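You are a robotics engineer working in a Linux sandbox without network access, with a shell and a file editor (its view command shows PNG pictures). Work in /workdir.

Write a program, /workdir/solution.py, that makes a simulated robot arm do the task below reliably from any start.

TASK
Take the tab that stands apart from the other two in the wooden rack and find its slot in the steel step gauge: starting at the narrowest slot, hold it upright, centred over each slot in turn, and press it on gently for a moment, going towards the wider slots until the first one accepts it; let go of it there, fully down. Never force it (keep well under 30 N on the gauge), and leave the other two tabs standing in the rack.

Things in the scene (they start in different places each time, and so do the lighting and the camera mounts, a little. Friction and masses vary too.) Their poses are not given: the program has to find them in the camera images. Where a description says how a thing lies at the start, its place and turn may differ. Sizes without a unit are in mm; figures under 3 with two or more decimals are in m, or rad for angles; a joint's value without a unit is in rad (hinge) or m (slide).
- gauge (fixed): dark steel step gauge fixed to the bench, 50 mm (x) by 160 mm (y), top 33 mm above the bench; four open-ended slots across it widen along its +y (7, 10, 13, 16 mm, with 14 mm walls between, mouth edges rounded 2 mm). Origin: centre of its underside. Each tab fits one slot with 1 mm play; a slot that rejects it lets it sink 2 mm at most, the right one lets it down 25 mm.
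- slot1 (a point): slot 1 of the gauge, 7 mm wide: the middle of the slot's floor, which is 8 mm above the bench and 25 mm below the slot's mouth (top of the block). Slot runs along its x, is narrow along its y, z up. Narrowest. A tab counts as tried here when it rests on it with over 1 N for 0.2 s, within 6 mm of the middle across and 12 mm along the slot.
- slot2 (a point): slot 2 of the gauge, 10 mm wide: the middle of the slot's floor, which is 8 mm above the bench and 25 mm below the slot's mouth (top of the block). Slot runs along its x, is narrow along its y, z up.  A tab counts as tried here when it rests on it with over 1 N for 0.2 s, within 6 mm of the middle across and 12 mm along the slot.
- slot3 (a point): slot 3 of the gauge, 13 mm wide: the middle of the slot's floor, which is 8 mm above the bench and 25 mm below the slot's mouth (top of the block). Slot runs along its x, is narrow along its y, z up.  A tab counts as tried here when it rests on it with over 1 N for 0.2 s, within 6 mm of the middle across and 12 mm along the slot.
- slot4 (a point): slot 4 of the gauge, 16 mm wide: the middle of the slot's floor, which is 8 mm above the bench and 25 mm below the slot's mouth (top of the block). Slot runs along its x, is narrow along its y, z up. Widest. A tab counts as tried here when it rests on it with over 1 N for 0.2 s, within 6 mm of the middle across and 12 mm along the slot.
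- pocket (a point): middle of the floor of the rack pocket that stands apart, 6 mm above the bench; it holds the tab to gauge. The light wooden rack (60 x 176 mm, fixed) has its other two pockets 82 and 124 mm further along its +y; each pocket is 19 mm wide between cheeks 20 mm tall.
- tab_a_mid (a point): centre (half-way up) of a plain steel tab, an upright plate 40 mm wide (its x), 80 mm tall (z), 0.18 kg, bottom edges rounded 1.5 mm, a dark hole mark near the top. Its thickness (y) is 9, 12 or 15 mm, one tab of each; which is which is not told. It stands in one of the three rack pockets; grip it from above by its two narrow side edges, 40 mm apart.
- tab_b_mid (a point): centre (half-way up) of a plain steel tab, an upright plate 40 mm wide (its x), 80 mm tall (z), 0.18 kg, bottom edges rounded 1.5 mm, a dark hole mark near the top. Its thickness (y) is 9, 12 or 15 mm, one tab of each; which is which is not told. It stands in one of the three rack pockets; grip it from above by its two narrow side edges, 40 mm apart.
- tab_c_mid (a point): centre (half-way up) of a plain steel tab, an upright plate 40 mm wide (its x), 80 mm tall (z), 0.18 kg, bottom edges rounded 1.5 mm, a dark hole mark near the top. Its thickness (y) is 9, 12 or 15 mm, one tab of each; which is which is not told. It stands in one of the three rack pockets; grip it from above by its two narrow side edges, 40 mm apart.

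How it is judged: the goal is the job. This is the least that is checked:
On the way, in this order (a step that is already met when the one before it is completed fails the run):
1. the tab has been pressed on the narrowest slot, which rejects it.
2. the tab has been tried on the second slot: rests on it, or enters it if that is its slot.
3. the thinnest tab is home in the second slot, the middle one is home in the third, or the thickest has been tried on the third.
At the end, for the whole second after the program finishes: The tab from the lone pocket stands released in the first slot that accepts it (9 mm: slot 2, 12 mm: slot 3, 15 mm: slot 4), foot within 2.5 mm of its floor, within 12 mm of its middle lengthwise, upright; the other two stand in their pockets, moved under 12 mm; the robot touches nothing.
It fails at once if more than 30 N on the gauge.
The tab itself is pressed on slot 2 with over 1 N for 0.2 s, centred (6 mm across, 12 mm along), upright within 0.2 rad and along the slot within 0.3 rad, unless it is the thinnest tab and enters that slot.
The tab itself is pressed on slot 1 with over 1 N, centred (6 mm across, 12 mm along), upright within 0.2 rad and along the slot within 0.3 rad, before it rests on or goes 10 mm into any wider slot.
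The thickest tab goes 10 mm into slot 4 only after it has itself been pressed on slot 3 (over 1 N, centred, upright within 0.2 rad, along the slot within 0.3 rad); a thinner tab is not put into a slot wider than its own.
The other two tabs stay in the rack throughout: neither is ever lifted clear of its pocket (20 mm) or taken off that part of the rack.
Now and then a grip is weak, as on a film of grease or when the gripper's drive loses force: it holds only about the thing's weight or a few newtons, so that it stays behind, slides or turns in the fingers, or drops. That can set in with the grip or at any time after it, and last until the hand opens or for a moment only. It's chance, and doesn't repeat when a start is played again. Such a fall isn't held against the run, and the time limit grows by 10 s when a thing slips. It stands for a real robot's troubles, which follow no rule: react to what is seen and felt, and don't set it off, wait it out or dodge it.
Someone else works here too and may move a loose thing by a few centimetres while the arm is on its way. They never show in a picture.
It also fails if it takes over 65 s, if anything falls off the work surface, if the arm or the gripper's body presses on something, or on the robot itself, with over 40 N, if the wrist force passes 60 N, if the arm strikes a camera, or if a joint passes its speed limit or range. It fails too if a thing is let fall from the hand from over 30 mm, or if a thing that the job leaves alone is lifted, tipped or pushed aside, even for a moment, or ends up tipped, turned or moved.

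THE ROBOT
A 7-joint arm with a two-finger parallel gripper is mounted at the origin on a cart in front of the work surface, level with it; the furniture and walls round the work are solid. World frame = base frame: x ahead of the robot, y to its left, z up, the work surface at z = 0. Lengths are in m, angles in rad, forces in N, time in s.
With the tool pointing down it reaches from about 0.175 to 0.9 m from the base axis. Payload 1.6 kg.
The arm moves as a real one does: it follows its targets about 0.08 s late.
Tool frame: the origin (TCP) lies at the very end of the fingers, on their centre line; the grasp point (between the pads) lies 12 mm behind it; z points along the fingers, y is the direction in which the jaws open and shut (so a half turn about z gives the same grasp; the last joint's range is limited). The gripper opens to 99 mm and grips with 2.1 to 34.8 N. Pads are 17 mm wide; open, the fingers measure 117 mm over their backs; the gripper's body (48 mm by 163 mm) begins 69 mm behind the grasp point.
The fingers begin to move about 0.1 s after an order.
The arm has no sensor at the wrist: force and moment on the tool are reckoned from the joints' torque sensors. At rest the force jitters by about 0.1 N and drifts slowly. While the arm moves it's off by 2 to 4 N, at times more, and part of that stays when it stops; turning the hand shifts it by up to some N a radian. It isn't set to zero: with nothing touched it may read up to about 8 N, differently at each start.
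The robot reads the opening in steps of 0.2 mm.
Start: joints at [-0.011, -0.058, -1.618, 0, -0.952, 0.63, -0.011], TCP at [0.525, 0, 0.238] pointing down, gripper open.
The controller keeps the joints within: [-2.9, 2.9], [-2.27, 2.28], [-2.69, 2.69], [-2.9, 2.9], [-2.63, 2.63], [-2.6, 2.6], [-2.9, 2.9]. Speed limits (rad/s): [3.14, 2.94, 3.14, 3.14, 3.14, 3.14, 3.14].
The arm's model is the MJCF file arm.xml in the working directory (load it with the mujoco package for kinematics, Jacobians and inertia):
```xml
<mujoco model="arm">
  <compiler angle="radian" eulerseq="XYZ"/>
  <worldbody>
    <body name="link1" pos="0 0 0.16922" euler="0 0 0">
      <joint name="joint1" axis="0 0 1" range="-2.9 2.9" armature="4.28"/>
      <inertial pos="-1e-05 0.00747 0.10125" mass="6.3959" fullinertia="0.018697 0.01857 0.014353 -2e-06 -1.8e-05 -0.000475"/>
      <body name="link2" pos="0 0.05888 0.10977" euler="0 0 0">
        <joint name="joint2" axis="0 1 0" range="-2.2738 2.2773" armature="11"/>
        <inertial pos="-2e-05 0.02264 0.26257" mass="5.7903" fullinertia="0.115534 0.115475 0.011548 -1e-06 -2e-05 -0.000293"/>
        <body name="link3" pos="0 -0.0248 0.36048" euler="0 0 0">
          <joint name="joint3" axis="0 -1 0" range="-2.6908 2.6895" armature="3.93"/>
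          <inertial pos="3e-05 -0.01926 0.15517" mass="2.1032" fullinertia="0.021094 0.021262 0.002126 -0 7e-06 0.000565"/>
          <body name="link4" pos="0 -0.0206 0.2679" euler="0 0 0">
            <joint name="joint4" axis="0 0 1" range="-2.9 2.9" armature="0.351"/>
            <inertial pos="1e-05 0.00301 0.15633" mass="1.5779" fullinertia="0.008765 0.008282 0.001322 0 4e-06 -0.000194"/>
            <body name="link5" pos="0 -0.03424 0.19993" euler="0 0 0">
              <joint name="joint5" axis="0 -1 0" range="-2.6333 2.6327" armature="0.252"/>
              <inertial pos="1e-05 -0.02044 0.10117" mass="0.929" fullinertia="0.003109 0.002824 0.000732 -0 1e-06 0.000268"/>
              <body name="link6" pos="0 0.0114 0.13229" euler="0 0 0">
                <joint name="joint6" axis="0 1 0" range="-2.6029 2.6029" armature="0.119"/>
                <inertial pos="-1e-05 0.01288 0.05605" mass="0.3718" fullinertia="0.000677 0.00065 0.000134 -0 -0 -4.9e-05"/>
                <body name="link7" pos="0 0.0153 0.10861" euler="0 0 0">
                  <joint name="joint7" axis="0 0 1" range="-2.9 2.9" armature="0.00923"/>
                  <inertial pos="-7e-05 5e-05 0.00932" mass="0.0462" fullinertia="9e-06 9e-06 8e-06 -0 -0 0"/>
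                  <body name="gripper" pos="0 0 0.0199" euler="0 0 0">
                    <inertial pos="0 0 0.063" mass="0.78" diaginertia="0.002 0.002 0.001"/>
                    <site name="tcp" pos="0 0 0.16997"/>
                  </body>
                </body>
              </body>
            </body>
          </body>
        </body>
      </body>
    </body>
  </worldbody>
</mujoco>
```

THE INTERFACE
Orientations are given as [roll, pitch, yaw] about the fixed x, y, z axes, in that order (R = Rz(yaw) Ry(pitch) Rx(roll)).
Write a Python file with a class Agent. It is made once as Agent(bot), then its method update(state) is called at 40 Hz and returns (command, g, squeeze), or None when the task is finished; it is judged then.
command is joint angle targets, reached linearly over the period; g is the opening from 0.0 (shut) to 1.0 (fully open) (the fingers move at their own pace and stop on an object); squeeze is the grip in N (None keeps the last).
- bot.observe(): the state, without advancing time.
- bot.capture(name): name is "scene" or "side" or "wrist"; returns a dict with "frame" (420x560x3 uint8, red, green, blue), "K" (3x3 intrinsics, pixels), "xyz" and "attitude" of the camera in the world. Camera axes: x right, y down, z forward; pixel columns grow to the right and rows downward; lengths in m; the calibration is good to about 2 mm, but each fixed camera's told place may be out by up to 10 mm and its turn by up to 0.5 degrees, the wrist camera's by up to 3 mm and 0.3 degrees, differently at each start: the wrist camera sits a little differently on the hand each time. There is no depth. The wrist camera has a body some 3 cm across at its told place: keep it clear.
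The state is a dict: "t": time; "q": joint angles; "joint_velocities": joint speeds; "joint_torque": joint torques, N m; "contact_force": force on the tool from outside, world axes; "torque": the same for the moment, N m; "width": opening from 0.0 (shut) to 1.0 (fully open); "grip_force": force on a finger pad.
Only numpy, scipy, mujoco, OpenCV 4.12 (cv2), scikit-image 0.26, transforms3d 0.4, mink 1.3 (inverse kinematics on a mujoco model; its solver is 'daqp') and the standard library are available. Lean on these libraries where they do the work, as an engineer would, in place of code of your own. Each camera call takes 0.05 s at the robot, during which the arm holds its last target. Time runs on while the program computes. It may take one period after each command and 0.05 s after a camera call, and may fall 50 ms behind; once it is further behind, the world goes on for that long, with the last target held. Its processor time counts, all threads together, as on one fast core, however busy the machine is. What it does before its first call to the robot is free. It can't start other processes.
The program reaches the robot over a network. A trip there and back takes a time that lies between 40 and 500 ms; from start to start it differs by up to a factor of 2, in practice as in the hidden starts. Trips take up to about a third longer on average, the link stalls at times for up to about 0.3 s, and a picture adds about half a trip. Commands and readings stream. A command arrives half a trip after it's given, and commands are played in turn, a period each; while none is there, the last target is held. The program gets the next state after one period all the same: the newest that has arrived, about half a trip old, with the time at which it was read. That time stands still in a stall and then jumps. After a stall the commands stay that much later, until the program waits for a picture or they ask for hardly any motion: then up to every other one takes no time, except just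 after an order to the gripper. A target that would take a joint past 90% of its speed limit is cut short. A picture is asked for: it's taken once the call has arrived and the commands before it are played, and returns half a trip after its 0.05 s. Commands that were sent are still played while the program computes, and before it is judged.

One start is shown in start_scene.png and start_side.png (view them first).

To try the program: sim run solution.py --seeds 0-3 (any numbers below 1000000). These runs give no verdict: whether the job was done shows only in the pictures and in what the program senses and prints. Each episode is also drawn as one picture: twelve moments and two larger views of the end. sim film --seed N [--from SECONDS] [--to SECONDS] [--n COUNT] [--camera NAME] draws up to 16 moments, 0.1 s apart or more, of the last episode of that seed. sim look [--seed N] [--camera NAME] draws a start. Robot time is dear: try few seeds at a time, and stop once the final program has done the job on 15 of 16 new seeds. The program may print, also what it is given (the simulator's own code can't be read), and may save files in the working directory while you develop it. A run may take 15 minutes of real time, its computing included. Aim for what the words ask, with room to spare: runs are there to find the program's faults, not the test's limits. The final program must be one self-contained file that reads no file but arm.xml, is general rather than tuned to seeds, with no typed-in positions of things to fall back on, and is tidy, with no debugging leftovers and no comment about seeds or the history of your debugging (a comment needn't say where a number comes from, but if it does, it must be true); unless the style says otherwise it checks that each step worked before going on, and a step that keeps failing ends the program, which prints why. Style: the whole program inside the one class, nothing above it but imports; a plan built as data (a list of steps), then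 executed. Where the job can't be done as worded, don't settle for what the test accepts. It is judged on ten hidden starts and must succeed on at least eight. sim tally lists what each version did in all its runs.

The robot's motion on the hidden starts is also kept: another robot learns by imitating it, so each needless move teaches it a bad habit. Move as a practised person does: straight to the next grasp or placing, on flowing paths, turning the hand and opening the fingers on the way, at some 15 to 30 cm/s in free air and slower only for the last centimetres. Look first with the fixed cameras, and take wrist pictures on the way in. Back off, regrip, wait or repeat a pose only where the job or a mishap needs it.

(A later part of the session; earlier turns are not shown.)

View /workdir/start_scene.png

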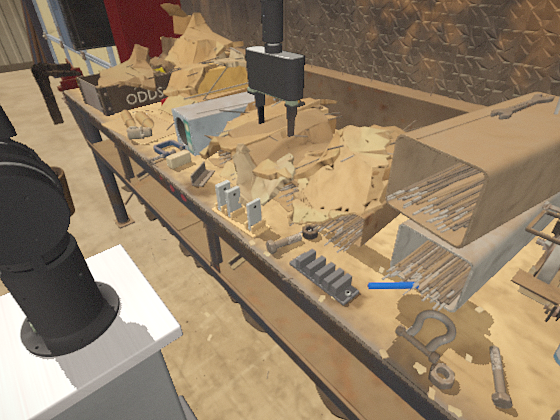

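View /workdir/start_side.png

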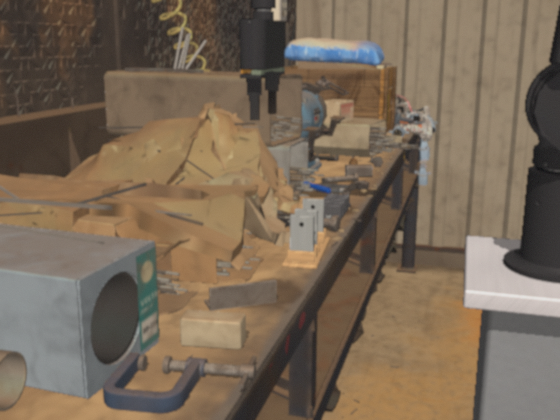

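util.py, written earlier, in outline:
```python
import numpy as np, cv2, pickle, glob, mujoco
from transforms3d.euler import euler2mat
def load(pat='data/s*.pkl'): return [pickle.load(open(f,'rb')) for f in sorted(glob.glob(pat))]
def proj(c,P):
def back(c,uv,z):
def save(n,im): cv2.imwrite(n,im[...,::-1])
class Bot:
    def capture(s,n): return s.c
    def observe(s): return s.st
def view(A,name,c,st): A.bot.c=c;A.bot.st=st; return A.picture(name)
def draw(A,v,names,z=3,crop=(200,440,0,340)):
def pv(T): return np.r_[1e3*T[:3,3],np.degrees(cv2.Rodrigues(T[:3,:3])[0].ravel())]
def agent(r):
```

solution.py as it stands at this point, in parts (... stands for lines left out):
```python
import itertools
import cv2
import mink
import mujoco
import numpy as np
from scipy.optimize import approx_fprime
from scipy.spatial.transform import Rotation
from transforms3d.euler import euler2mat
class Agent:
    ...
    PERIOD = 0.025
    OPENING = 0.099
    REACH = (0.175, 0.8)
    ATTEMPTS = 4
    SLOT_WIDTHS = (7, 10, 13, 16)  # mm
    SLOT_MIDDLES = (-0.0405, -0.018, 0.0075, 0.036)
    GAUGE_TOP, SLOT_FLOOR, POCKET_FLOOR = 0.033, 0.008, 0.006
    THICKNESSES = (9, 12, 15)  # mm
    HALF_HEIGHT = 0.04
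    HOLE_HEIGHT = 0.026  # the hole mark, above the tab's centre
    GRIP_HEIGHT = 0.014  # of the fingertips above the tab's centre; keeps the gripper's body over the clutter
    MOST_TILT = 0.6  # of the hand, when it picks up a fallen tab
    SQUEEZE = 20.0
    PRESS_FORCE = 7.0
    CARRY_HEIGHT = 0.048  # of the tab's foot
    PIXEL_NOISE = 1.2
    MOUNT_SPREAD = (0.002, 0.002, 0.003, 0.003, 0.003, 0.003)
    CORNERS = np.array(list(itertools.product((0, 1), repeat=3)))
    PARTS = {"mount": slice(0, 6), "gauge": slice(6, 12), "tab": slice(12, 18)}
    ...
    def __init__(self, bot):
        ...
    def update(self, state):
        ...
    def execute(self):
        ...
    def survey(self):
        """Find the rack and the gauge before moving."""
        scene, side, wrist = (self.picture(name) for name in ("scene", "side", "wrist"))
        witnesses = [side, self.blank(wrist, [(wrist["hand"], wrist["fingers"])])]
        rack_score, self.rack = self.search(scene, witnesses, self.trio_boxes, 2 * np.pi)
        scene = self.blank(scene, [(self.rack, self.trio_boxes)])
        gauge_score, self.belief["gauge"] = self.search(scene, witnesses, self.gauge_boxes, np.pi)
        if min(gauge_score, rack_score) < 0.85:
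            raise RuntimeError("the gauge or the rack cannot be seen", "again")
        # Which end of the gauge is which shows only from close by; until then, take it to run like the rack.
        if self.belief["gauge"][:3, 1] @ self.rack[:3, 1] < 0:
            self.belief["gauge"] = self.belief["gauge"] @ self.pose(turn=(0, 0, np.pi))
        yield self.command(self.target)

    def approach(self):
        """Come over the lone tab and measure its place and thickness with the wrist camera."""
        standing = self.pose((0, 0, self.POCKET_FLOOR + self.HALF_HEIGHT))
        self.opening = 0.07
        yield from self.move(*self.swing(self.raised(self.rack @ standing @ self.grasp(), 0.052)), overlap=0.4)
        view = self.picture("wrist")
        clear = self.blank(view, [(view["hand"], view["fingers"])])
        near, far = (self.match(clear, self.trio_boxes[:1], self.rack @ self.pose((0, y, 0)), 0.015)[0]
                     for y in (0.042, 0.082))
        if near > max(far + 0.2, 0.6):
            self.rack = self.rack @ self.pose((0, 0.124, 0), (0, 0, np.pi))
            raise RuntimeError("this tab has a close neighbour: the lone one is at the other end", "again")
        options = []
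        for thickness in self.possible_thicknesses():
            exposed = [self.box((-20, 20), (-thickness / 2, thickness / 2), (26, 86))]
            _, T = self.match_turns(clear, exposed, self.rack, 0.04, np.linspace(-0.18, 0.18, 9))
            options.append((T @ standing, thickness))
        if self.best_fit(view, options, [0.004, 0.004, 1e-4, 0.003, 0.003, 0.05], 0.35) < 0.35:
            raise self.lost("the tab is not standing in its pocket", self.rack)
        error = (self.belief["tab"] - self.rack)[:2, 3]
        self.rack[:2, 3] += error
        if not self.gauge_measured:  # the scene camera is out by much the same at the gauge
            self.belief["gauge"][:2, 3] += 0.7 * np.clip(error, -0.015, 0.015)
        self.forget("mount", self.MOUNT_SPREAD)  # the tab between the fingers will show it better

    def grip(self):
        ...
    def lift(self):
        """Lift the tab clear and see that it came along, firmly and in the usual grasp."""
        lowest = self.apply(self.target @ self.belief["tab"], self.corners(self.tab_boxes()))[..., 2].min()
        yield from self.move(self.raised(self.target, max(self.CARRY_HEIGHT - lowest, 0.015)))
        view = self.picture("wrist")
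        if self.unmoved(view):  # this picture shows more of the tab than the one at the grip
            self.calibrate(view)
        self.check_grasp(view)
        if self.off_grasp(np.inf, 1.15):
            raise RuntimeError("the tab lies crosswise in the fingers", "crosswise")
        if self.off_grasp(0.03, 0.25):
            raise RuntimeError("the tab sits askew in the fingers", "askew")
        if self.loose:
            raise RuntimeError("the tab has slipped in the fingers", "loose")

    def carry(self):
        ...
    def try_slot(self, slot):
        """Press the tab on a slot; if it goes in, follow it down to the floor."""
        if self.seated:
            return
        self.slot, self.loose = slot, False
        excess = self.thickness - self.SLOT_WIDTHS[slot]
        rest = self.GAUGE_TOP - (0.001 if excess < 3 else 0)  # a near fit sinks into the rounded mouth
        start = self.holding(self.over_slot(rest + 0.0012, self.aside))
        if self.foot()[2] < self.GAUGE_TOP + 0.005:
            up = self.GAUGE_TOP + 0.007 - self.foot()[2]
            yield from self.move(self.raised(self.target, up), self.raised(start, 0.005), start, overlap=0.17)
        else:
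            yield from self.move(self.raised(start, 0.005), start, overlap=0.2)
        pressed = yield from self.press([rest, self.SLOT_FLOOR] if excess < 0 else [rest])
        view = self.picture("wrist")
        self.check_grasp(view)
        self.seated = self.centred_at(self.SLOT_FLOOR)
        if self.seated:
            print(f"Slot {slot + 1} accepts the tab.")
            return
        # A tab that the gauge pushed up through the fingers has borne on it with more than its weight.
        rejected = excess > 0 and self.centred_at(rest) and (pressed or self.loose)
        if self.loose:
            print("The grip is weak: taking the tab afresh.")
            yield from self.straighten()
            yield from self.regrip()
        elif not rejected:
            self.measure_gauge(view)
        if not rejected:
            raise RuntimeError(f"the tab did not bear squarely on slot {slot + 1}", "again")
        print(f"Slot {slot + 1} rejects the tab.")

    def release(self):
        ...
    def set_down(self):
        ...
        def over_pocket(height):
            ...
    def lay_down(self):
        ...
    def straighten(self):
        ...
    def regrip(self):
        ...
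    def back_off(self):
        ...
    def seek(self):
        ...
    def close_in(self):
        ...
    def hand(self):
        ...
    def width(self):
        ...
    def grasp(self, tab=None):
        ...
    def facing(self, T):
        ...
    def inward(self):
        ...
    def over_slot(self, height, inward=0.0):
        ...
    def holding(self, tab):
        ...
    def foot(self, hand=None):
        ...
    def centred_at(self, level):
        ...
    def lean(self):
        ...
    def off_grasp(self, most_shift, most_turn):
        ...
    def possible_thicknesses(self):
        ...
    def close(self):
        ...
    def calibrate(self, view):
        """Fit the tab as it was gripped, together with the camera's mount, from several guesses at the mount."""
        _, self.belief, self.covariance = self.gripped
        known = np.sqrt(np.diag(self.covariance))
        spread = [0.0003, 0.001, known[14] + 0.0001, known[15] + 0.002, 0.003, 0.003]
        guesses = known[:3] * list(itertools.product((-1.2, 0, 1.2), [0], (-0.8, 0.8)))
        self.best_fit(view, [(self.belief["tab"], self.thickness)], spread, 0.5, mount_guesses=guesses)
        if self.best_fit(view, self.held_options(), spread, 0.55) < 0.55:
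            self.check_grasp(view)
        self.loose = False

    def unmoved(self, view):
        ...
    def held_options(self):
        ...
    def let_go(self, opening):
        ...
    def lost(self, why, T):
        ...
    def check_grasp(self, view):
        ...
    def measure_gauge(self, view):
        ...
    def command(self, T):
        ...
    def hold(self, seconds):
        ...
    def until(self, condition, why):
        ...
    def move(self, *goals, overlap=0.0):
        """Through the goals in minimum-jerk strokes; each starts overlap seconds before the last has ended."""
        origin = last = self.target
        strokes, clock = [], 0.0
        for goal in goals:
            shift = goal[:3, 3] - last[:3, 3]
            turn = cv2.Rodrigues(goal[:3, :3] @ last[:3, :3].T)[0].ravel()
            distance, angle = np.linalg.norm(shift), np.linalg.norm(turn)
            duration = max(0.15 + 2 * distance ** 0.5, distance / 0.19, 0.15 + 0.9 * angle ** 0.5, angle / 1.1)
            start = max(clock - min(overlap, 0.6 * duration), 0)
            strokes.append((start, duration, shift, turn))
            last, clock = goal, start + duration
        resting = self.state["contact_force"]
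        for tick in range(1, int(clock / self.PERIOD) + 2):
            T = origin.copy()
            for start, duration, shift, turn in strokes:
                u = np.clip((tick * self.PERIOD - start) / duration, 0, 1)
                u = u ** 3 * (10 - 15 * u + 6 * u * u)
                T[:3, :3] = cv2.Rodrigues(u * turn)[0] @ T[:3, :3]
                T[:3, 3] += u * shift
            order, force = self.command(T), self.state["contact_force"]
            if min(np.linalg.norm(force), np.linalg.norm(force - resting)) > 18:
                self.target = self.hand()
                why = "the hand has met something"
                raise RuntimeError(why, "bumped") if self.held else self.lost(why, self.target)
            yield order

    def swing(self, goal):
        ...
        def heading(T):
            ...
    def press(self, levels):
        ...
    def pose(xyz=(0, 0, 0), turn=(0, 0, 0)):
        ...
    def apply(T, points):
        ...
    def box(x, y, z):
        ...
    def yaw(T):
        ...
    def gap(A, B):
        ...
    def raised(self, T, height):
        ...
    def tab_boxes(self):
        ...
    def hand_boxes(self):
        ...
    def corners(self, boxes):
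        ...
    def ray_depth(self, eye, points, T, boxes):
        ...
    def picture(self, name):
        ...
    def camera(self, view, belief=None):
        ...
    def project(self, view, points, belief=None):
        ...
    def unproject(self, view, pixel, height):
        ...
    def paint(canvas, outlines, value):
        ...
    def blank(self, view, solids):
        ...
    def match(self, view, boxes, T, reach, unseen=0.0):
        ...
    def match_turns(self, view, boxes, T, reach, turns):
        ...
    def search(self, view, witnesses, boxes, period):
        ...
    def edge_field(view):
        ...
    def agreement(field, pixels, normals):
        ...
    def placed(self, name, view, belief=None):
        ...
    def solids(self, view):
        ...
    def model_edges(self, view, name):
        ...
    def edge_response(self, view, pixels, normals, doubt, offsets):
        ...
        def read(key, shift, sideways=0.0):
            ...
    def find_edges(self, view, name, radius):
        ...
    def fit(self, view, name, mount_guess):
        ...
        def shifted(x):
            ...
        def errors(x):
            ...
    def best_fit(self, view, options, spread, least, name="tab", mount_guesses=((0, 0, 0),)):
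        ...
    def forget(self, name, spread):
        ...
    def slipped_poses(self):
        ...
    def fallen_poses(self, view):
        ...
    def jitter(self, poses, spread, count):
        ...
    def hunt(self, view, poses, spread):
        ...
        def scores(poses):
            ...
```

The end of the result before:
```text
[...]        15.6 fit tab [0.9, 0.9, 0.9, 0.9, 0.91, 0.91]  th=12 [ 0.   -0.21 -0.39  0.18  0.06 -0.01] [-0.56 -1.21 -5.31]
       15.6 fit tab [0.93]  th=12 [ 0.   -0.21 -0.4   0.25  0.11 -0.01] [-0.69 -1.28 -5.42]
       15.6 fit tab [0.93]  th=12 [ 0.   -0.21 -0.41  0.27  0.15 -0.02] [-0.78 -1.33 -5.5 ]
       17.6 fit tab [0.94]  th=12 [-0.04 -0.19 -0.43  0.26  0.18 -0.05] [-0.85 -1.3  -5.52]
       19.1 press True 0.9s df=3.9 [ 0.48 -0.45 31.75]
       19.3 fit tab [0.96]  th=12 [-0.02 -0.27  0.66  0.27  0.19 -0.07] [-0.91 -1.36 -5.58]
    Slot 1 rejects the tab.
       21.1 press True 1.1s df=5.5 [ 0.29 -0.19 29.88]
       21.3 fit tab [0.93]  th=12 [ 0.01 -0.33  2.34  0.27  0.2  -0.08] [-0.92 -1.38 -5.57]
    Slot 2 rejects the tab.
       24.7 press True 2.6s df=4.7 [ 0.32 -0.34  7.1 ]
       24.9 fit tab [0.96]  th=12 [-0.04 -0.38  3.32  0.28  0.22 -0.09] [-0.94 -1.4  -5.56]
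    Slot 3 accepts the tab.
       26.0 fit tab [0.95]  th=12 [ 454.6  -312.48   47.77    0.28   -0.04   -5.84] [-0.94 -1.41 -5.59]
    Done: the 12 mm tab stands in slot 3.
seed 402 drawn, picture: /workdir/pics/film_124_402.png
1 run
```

```bash
cd /workdir && cat > w7.py <<'E'
from util import *
f=sorted(glob.glob('data/r*_slack.pkl'))[-1];rec,log=pickle.load(open(f,'rb'))
for s,T,H in log:
    if 11.8<s['t']<13.2 and int(s['t']*40)%4==0: print(round(s['t'],2),s['contact_force'],s['q'],H[:3,3])
E
python w7.py; sim film --seed 400 --from 27.5 --to 35 --n 12 --camera wrist
```

View /workdir/pics/part_10_400.png

```text
11.81 [0.95 4.31 0.48] [-0.69  0.22 -1.49  0.   -0.82  0.62 -1.38] [ 0.48 -0.39  0.16]
11.91 [1.27 4.93 1.15] [-0.7   0.23 -1.48  0.   -0.82  0.62 -1.2 ] [ 0.48 -0.39  0.16]
12.01 [0.52 2.45 0.02] [-0.7   0.23 -1.47  0.   -0.82  0.62 -1.05] [ 0.48 -0.4   0.16]
12.11 [0.26 3.1  0.56] [-0.71  0.24 -1.47 -0.   -0.81  0.62 -0.93] [ 0.48 -0.4   0.16]
12.21 [-0.74  0.68  0.52] [-0.71  0.24 -1.47  0.   -0.81  0.62 -0.84] [ 0.48 -0.4   0.16]
12.31 [-1.51  3.56  1.64] [-0.71  0.25 -1.46  0.   -0.81  0.63 -0.79] [ 0.48 -0.41  0.16]
12.41 [0.7  1.81 0.89] [-0.72  0.26 -1.45  0.   -0.81  0.64 -0.74] [ 0.48 -0.41  0.16]
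12.51 [0.28 1.52 3.27] [-0.72  0.29 -1.42  0.01 -0.81  0.67 -0.67] [ 0.48 -0.41  0.16]
12.61 [ 0.17 -0.32  2.94] [-0.73  0.33 -1.38  0.02 -0.82  0.7  -0.57] [ 0.48 -0.41  0.15]
12.71 [-0.06  0.85  1.14] [-0.74  0.39 -1.32  0.03 -0.82  0.75 -0.45] [ 0.48 -0.41  0.14]
12.81 [1.11 0.57 2.17] [-0.77  0.46 -1.26  0.06 -0.82  0.81 -0.3 ] [ 0.48 -0.42  0.13]
12.91 [-0.82  1.12  3.71] [-0.8   0.53 -1.2   0.1  -0.82  0.86 -0.14] [ 0.48 -0.42  0.12]
13.01 [ 0.05 -0.29  1.1 ] [-0.83  0.6  -1.14  0.14 -0.82  0.91  0.02] [ 0.48 -0.43  0.11]
13.11 [-0.46  1.05  1.9 ] [-0.86  0.66 -1.1   0.19 -0.82  0.95  0.17] [ 0.47 -0.43  0.09]
picture: /workdir/pics/part_10_400.png
```

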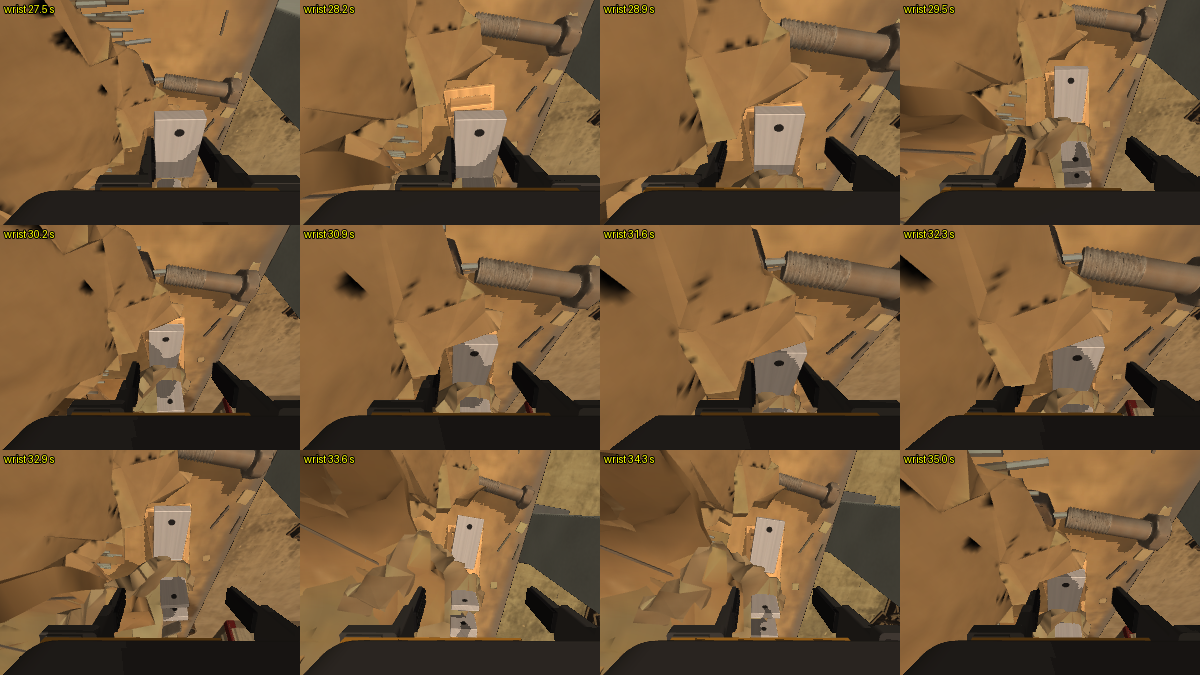

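```bash
cd /workdir && cat > w7.py <<'E'
from util import *
f=sorted(glob.glob('data/r*_slack.pkl'))[-1];rec,log=pickle.load(open(f,'rb'))
for s,T,H in log:
    if 12.9<s['t']<13.6: print(round(s['t'],3),s['contact_force'],s['joint_velocities'],H[:3,3],T[:3,3])
E
python w7.py
```

```text
12.908 [-0.82  1.12  3.71] [-0.32  0.71  0.6   0.42 -0.    0.54  1.62] [ 0.48 -0.42  0.12] [ 0.48 -0.43  0.1 ]
12.933 [-0.58  0.51  0.54] [-0.33  0.69  0.58  0.44  0.    0.52  1.62] [ 0.48 -0.42  0.12] [ 0.48 -0.43  0.09]
12.958 [-0.14  1.41  2.76] [-0.34  0.68  0.56  0.46  0.    0.51  1.63] [ 0.48 -0.43  0.11] [ 0.48 -0.44  0.09]
12.983 [-1.57  0.2   1.89] [-0.34  0.66  0.53  0.47  0.    0.49  1.62] [ 0.48 -0.43  0.11] [ 0.47 -0.44  0.09]
13.008 [ 0.05 -0.29  1.1 ] [-0.35  0.64  0.5   0.48  0.02  0.47  1.61] [ 0.48 -0.43  0.11] [ 0.47 -0.44  0.09]
13.033 [-18.53   9.31   7.02] [-0.37  0.61  0.45  0.44 -0.08  0.59  1.24] [ 0.48 -0.43  0.1 ] [ 0.48 -0.43  0.1 ]
13.058 [-4.13  0.56  2.49] [-0.36  0.59  0.42  0.48  0.01  0.4   1.8 ] [ 0.47 -0.43  0.1 ] [ 0.48 -0.43  0.1 ]
13.083 [-1.32 -0.09  1.82] [-0.36  0.56  0.4   0.52  0.1   0.27  1.54] [ 0.47 -0.43  0.1 ] [ 0.48 -0.43  0.1 ]
13.108 [-0.46  1.05  1.9 ] [-0.35  0.52  0.37  0.53  0.11  0.3   1.51] [ 0.47 -0.43  0.09] [ 0.48 -0.43  0.1 ]
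13.133 [0.1  0.79 1.69] [-0.34  0.49  0.33  0.51  0.08  0.32  1.47] [ 0.47 -0.43  0.09] [ 0.48 -0.43  0.1 ]
13.158 [-1.82  0.11  1.88] [-0.26  0.39  0.21  0.27  0.04  0.13  0.31] [ 0.47 -0.44  0.09] [ 0.48 -0.43  0.1 ]
13.183 [-1.76 -1.9  -0.1 ] [-0.03  0.12 -0.04 -0.17 -0.   -0.18 -0.83] [ 0.47 -0.44  0.09] [ 0.48 -0.43  0.1 ]
13.208 [-1.44 -1.72 -1.34] [ 0.21 -0.2  -0.3  -0.54 -0.03 -0.41 -1.63] [ 0.47 -0.44  0.08] [ 0.48 -0.43  0.1 ]
13.233 [-2.37 -2.9  -1.97] [ 0.39 -0.48 -0.49 -0.69 -0.08 -0.46 -1.72] [ 0.47 -0.44  0.08] [ 0.48 -0.43  0.1 ]
13.258 [-1.1  -1.48 -1.77] [ 0.43 -0.63 -0.51 -0.54 -0.1  -0.31 -1.26] [ 0.47 -0.44  0.08] [ 0.48 -0.43  0.1 ]
13.283 [-1.74  0.69 -2.19] [ 0.36 -0.62 -0.4  -0.29 -0.09 -0.14 -0.8 ] [ 0.47 -0.43  0.09] [ 0.48 -0.43  0.1 ]
13.308 [-1.44  2.1  -2.17] [ 0.26 -0.53 -0.25 -0.11 -0.05 -0.06 -0.49] [ 0.47 -0.43  0.09] [ 0.48 -0.43  0.11]
13.333 [-0.56  3.17 -0.69] [ 0.16 -0.39 -0.11 -0.03 -0.02 -0.05 -0.29] [ 0.47 -0.43  0.1 ] [ 0.48 -0.43  0.11]
13.358 [-0.37  2.45  0.28] [ 0.08 -0.26 -0.   -0.01 -0.   -0.04 -0.17] [ 0.47 -0.43  0.1 ] [ 0.48 -0.43  0.11]
13.383 [-6.96  2.38 -2.39] [ 0.03 -0.14  0.04 -0.05 -0.01 -0.   -0.13] [ 0.48 -0.43  0.11] [ 0.48 -0.43  0.11]
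13.408 [-6.07  2.67 -1.75] [-0.01 -0.05  0.06 -0.05 -0.01 -0.   -0.05] [ 0.48 -0.43  0.11] [ 0.48 -0.43  0.11]
13.433 [-5.6   3.43 -1.17] [-0.01  0.01  0.05 -0.03 -0.01  0.   -0.05] [ 0.48 -0.43  0.11] [ 0.48 -0.43  0.11]
13.458 [-6.86  2.53 -0.94] [-0.02  0.04  0.05 -0.01 -0.02 -0.   -0.01] [ 0.48 -0.43  0.11] [ 0.48 -0.43  0.12]
13.483 [-6.21  1.45 -0.87] [-0.02  0.05  0.04  0.   -0.01  0.01  0.01] [ 0.48 -0.43  0.11] [ 0.48 -0.43  0.12]
13.508 [-4.51  1.24 -1.38] [-0.02  0.04  0.04 -0.   -0.01  0.03  0.01] [ 0.48 -0.43  0.11] [ 0.48 -0.43  0.12]
13.533 [-3.33  0.03 -2.45] [-0.01  0.03  0.04 -0.   -0.02  0.04  0.04] [ 0.48 -0.43  0.11] [ 0.48 -0.43  0.12]
13.558 [-2.3  -0.48 -2.81] [-0.01  0.01  0.04 -0.   -0.03  0.05  0.02] [ 0.48 -0.43  0.11] [ 0.48 -0.43  0.12]
13.583 [-1.99 -0.95 -3.02] [-0.   -0.    0.05  0.   -0.03  0.07  0.02] [ 0.47 -0.43  0.11] [ 0.48 -0.43  0.12]
```

```bash
cd /workdir && python - <<'E'
s=open('solution.py').read()
def rep(a,b):
    global s
    assert s.count(a)==1,a
    s=s.replace(a,b)
rep('''        if self.loose:
            print("The grip is weak''','''        if self.loose and not (pressed and rejected):  # unheld, it may topple: keep a grip that still bears the press
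            print("The grip is weak''')
rep('''        if self.best_fit(view, self.held_options(), spread, 0.55) < 0.55:
            self.check_grasp(view)
''','''        self.best_fit(view, self.held_options(), spread, 0.55)
''')
rep('''        if self.unmoved(view):  # this picture shows more of the tab than the one at the grip
''','''        if self.unmoved(view) and not self.gauge_measured:  # this picture shows more than the one at the grip
''')
rep('''        if not self.gauge_measured:  # the scene camera is out by much the same at the gauge
            self.belief["gauge"][:2, 3] += 0.7 * np.clip(error, -0.015, 0.015)
        self.forget("mount", self.MOUNT_SPREAD)  # the tab between the fingers will show it better
''','''        if not self.gauge_measured:  # the scene camera is out by much the same at the gauge
            self.belief["gauge"][:2, 3] += 0.7 * np.clip(error, -0.015, 0.015)
            self.forget("mount", self.MOUNT_SPREAD)  # the tab between the fingers will show it better
''')
rep('''self.lost(why, self.target)''','''self.lost(why, self.belief["tab"])''')
rep('''        # Which end of the gauge is which''','''        self.belief["tab"] = self.raised(self.rack, self.POCKET_FLOOR + self.HALF_HEIGHT)
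        # Which end of the gauge is which''')
rep("np.inf, 1.15","np.inf, 1.25")
open('solution.py','w').write(s)
E
awk 'length>120' solution.py; . t.sh; (t few 0 406; t slack 0 400; t slack 1 405; t stay 0 403) | grep -v ' fit '
```

```text
seed 406: ran (16.66 s, 0.88 s of it while the program computed)
  peaks (forces smoothed over 0.04 s; joint_speed as a share of its limit): {'wrist_N': 5.1, 'joint_speed': 0.63}
  printed:
       INJECT few at 6.56
       8.2 press True 0.8s df=6.0 [ 0.49 -0.32 32.19]
    Slot 1 rejects the tab.
       10.2 press True 1.0s df=7.0 [ 0.29 -0.38 30.22]
    Slot 2 rejects the tab.
       14.1 press True 2.9s df=7.3 [ 0.36 -0.33  6.04]
    Slot 3 accepts the tab.
    Done: the 12 mm tab stands in slot 3.
seed 406 drawn, picture: /workdir/pics/film_125_406.png
1 run
seed 400: ran (18.12 s, 1.32 s of it while the program computed)
  peaks (forces smoothed over 0.04 s; joint_speed as a share of its limit): {'wrist_N': 7.85, 'joint_speed': 0.66}
  printed:
       INJECT slack at 7.84
       8.9 press False 1.2s df=2.2 [ 0.01 -0.2  32.47]
    The grip is weak: taking the tab afresh.
    Slot 1 rejects the tab.
       11.8 press True 1.0s df=7.6 [ 0.49 -0.78 30.93]
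    Slot 2 rejects the tab.
       15.4 press True 2.7s df=8.3 [ 0.07 -0.4   7.11]
    Slot 3 accepts the tab.
    Done: the 12 mm tab stands in slot 3.
seed 400 drawn, picture: /workdir/pics/film_126_400.png
1 run
seed 405: ran (26.45 s, 1.26 s of it while the program computed)
  peaks (forces smoothed over 0.04 s; joint_speed as a share of its limit): {'wrist_N': 10.32, 'joint_speed': 0.67}
  printed:
       8.3 press True 0.9s df=9.6 [ 0.37 -0.14 32.61]
    Slot 1 rejects the tab.
       INJECT slack at 8.33
       10.7 press False 1.3s df=0.9 [-0.02 -0.05 32.46]
    10.9 s, try_slot: the tab is not to be seen in the fingers
       17.9 press True 0.9s df=9.8 [ 0.36 -0.54 32.44]
    Slot 2 rejects the tab.
       19.8 press True 0.9s df=10.1 [ 0.49 -0.55 31.49]
    Slot 3 rejects the tab.
       23.6 press True 2.8s df=13.8 [ 0.12 -0.22  7.69]
    Slot 4 accepts the tab.
    Done: the 15 mm tab stands in slot 4.
seed 405 drawn, picture: /workdir/pics/film_127_405.png
1 run
seed 403: ran (21.08 s, 1.18 s of it while the program computed)
  peaks (forces smoothed over 0.04 s; joint_speed as a share of its limit): {'wrist_N': 8.56, 'joint_speed': 0.66}
  printed:
       INJECT stay at 3.71
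    4.6 s, lift: the tab has left the fingers
       12.8 press True 0.8s df=6.4 [ 0.36 -0.29 32.88]
    Slot 1 rejects the tab.
       14.6 press True 0.9s df=10.1 [ 0.64 -1.09 31.72]
    Slot 2 rejects the tab.
       18.1 press True 2.6s df=8.3 [ 0.24 -0.72  7.88]
    Slot 3 accepts the tab.
    Done: the 12 mm tab stands in slot 3.
seed 403 drawn, picture: /workdir/pics/film_128_403.png
1 run
```

```bash
cd /workdir && sim run solution.py --seeds 500-507 | grep -v 'printed:'
```

```text
seed 500: ran (15.25 s, 0.73 s of it while the program computed)
  peaks (forces smoothed over 0.04 s; joint_speed as a share of its limit): {'wrist_N': 8.07, 'joint_speed': 0.58}
    Slot 1 rejects the tab.
    Slot 2 accepts the tab.
    Done: the 9 mm tab stands in slot 2.
seed 501: ran (14.89 s, 0.85 s of it while the program computed)
  peaks (forces smoothed over 0.04 s; joint_speed as a share of its limit): {'wrist_N': 9.02, 'joint_speed': 0.6}
    Slot 1 rejects the tab.
    Slot 2 accepts the tab.
    Done: the 9 mm tab stands in slot 2.
seed 502: ran (15.4 s, 0.97 s of it while the program computed)
  peaks (forces smoothed over 0.04 s; joint_speed as a share of its limit): {'wrist_N': 8.9, 'joint_speed': 0.62}
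    Slot 1 rejects the tab.
    Slot 2 accepts the tab.
    Done: the 9 mm tab stands in slot 2.
seed 503: ran (14.85 s, 1.02 s of it while the program computed)
  peaks (forces smoothed over 0.04 s; joint_speed as a share of its limit): {'wrist_N': 7.32, 'joint_speed': 0.56}
    Slot 1 rejects the tab.
    Slot 2 accepts the tab.
    Done: the 9 mm tab stands in slot 2.
seed 504: ran (15.17 s, 0.95 s of it while the program computed)
  peaks (forces smoothed over 0.04 s; joint_speed as a share of its limit): {'wrist_N': 8.77, 'joint_speed': 0.65}
    Slot 1 rejects the tab.
    Slot 2 accepts the tab.
    Done: the 9 mm tab stands in slot 2.
seed 505: ran (13.56 s, 0.87 s of it while the program computed)
  peaks (forces smoothed over 0.04 s; joint_speed as a share of its limit): {'wrist_N': 7.75, 'joint_speed': 0.59}
    Slot 1 rejects the tab.
    Slot 2 accepts the tab.
    Done: the 9 mm tab stands in slot 2.
seed 506: ran (15.93 s, 0.97 s of it while the program computed)
  peaks (forces smoothed over 0.04 s; joint_speed as a share of its limit): {'wrist_N': 3.77, 'joint_speed': 0.58}
    Slot 1 rejects the tab.
    Slot 2 accepts the tab.
    Done: the 9 mm tab stands in slot 2.
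seed 507: ran (14.54 s, 0.82 s of it while the program computed)
  peaks (forces smoothed over 0.04 s; joint_speed as a share of its limit): {'wrist_N': 3.64, 'joint_speed': 0.63}
    Slot 1 rejects the tab.
    Slot 2 accepts the tab.
    Done: the 9 mm tab stands in slot 2.
seed 500 drawn, picture: /workdir/pics/film_136_500.png
seed 501 drawn, picture: /workdir/pics/film_136_501.png
seed 502 drawn, picture: /workdir/pics/film_136_502.png
seed 503 drawn, picture: /workdir/pics/film_136_503.png
seed 504 drawn, picture: /workdir/pics/film_136_504.png
seed 505 drawn, picture: /workdir/pics/film_136_505.png
seed 506 drawn, picture: /workdir/pics/film_136_506.png
seed 507 drawn, picture: /workdir/pics/film_136_507.png
8 run
```

```bash
cd /workdir && sim run solution.py --seeds 508-515 | grep -v 'printed:'; python - <<'E'
import cv2,glob,numpy as np
t=[]
for s in range(500,516):
    im=cv2.imread(sorted(glob.glob(f'pics/film_*_{s}.png'))[-1])
    a=np.hstack([im[720:1040,230:430],im[790:1110,800:1020]]); a=(255*(a/255)**.75).astype(np.uint8)
    cv2.putText(a,str(s),(4,20),0,.7,(0,255,255),2); t.append(a)
cv2.imwrite('w.png',np.vstack([np.hstack(t[i:i+4]) for i in range(0,16,4)]))
E
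```

View /workdir/w.png

```text
seed 508: ran (17.12 s, 1.12 s of it while the program computed)
  peaks (forces smoothed over 0.04 s; joint_speed as a share of its limit): {'wrist_N': 8.84, 'joint_speed': 0.6}
    Slot 1 rejects the tab.
    Slot 2 rejects the tab.
    Slot 3 accepts the tab.
    Done: the 12 mm tab stands in slot 3.
seed 509: ran (16.15 s, 1.02 s of it while the program computed)
  peaks (forces smoothed over 0.04 s; joint_speed as a share of its limit): {'wrist_N': 7.04, 'joint_speed': 0.67}
    Slot 1 rejects the tab.
    Slot 2 rejects the tab.
    Slot 3 accepts the tab.
    Done: the 12 mm tab stands in slot 3.
seed 510: ran (62.46 s, 2.75 s of it while the program computed)
  peaks (forces smoothed over 0.04 s; joint_speed as a share of its limit): {'wrist_N': 11.53, 'joint_speed': 0.73}
    2.6 s, approach: this tab has a close neighbour: the lone one is at the other end
    9.8 s, carry: the tab has slipped too far to be pressed on the gauge
    17.1 s, approach: the tab is not standing in its pocket
    21.9 s, lift: the tab sits askew in the fingers
    32.1 s, carry: the tab has slipped too far to be pressed on the gauge
    39.3 s, approach: the tab is not standing in its pocket
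    43.9 s, lift: the tab sits askew in the fingers
    54.0 s, carry: the tab has slipped too far to be pressed on the gauge
    61.1 s, approach: the tab is not standing in its pocket
    Giving up: the tab is not standing in its pocket.
seed 511: ran (16.05 s, 0.85 s of it while the program computed)
  peaks (forces smoothed over 0.04 s; joint_speed as a share of its limit): {'wrist_N': 8.24, 'joint_speed': 0.67}
    Slot 1 rejects the tab.
    Slot 2 rejects the tab.
    Slot 3 accepts the tab.
    Done: the 12 mm tab stands in slot 3.
seed 512: ran (17.07 s, 0.79 s of it while the program computed)
  peaks (forces smoothed over 0.04 s; joint_speed as a share of its limit): {'wrist_N': 9.79, 'joint_speed': 0.68}
    Slot 1 rejects the tab.
    Slot 2 rejects the tab.
    Slot 3 accepts the tab.
    Done: the 12 mm tab stands in slot 3.
seed 513: ran (18.02 s, 0.95 s of it while the program computed)
  peaks (forces smoothed over 0.04 s; joint_speed as a share of its limit): {'wrist_N': 7.8, 'joint_speed': 0.65}
    Slot 1 rejects the tab.
    Slot 2 rejects the tab.
    Slot 3 rejects the tab.
    Slot 4 accepts the tab.
    Done: the 15 mm tab stands in slot 4.
seed 514: ran (13.71 s, 0.71 s of it while the program computed)
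  peaks (forces smoothed over 0.04 s; joint_speed as a share of its limit): {'wrist_N': 7.25, 'joint_speed': 0.71}
    Slot 1 rejects the tab.
    Slot 2 accepts the tab.
    Done: the 9 mm tab stands in slot 2.
seed 515: ran (17.76 s, 1.01 s of it while the program computed)
  peaks (forces smoothed over 0.04 s; joint_speed as a share of its limit): {'wrist_N': 7.98, 'joint_speed': 0.62}
    Slot 1 rejects the tab.
    Slot 2 rejects the tab.
    Slot 3 rejects the tab.
    Slot 4 accepts the tab.
    Done: the 15 mm tab stands in slot 4.
seed 508 drawn, picture: /workdir/pics/film_144_508.png
seed 509 drawn, picture: /workdir/pics/film_144_509.png
seed 510 drawn, picture: /workdir/pics/film_144_510.png
seed 511 drawn, picture: /workdir/pics/film_144_511.png
seed 512 drawn, picture: /workdir/pics/film_144_512.png
seed 513 drawn, picture: /workdir/pics/film_144_513.png
seed 514 drawn, picture: /workdir/pics/film_144_514.png
seed 515 drawn, picture: /workdir/pics/film_144_515.png
8 run
```

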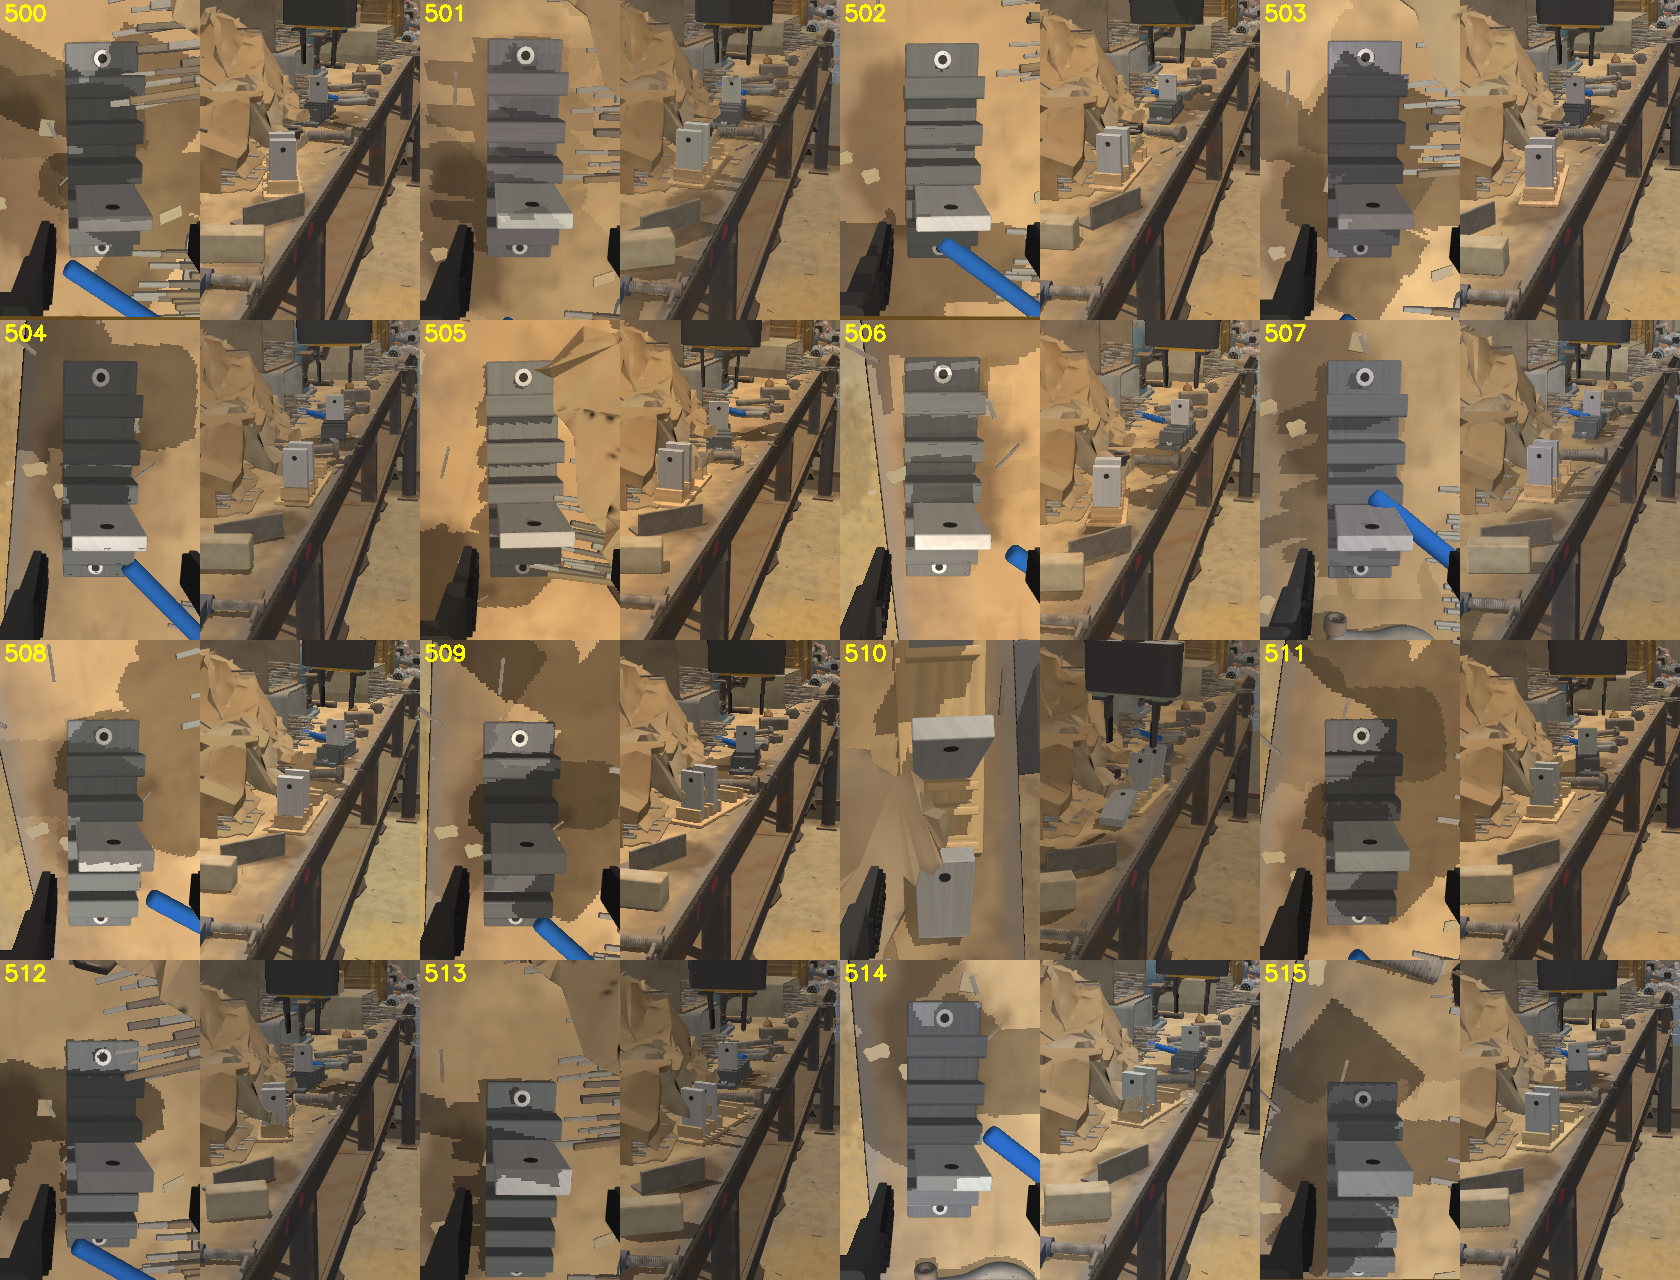

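```bash
cd /workdir && sim film --seed 510 --from 0 --to 11 --n 12 --camera wrist; sim tally | tail -25; head -12 solution.py; wc -l solution.py
```

View /workdir/pics/part_11_510.png

```text
picture: /workdir/pics/part_11_510.png
versions 1-30: 108 runs
version 31, dev.py: 1 runs, on seeds 205; peak wrist force 9 N, highest fall 36 mm, largest shift of a thing to be left alone 5 mm
version 32, dev.py: 1 runs, on seeds 205; peak wrist force 25 N, highest fall 29 mm, largest shift of a thing to be left alone 4 mm
version 33, solution.py: 8 runs, on seeds 400-407; peak wrist force 13 N, highest fall 9 mm, largest shift of a thing to be left alone 0 mm
version 34, dev.py: 3 runs, on seeds 401,404,406; peak wrist force 20 N, highest fall 0 mm, largest shift of a thing to be left alone 0 mm
version 35, dev.py: 1 runs, on seeds 406; peak wrist force 10 N, highest fall 7 mm, largest shift of a thing to be left alone 0 mm
version 36, dev.py: 1 runs, on seeds 400; peak wrist force 9 N, highest fall 14 mm, largest shift of a thing to be left alone 1 mm
version 37, dev.py: 1 runs, on seeds 402; peak wrist force 8 N, highest fall 0 mm, largest shift of a thing to be left alone 0 mm
version 38, dev.py: 1 runs, on seeds 406; peak wrist force 5 N, highest fall 0 mm, largest shift of a thing to be left alone 0 mm
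version 39, dev.py: 1 runs, on seeds 400; peak wrist force 8 N, highest fall 0 mm, largest shift of a thing to be left alone 0 mm
version 40, dev.py: 1 runs, on seeds 405; peak wrist force 10 N, highest fall 0 mm, largest shift of a thing to be left alone 0 mm
version 41, dev.py: 1 runs, on seeds 403; peak wrist force 9 N, highest fall 0 mm, largest shift of a thing to be left alone 0 mm
version 42, solution.py as it stands: 16 runs, on seeds 500-515; peak wrist force 12 N, highest fall 12 mm, largest shift of a thing to be left alone 0 mm
import itertools

import cv2
import mink
import mujoco
import numpy as np
from scipy.optimize import approx_fprime
from scipy.spatial.transform import Rotation
from transforms3d.euler import euler2mat


class Agent:
924 solution.py
```

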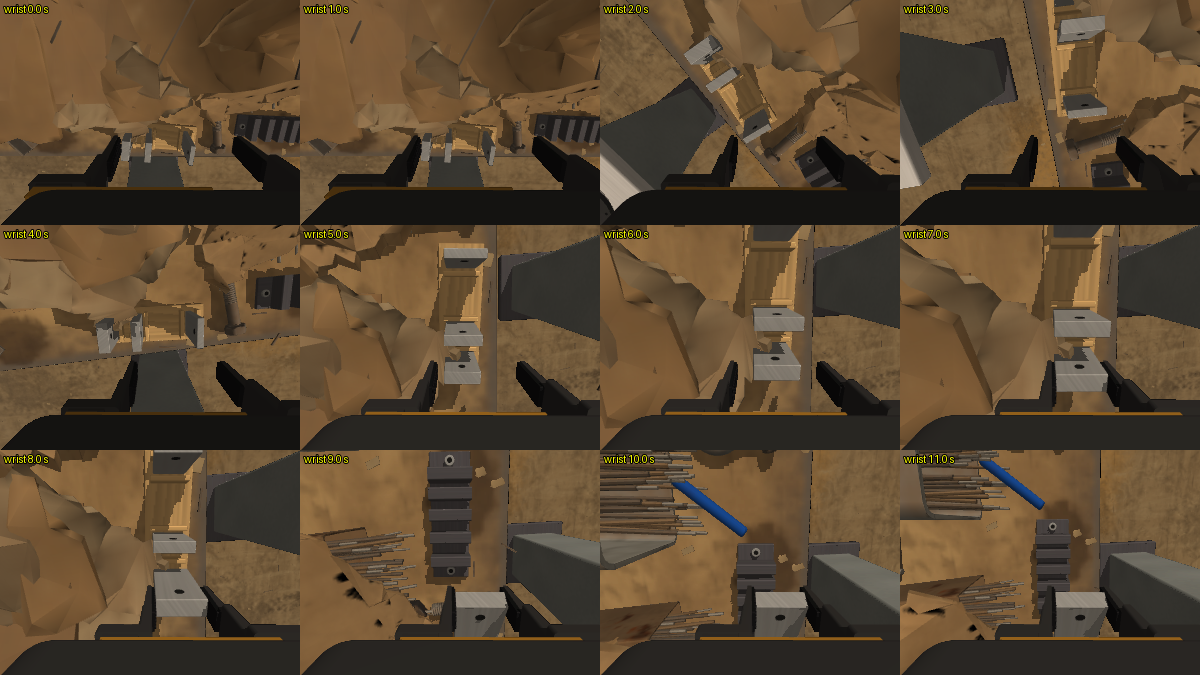

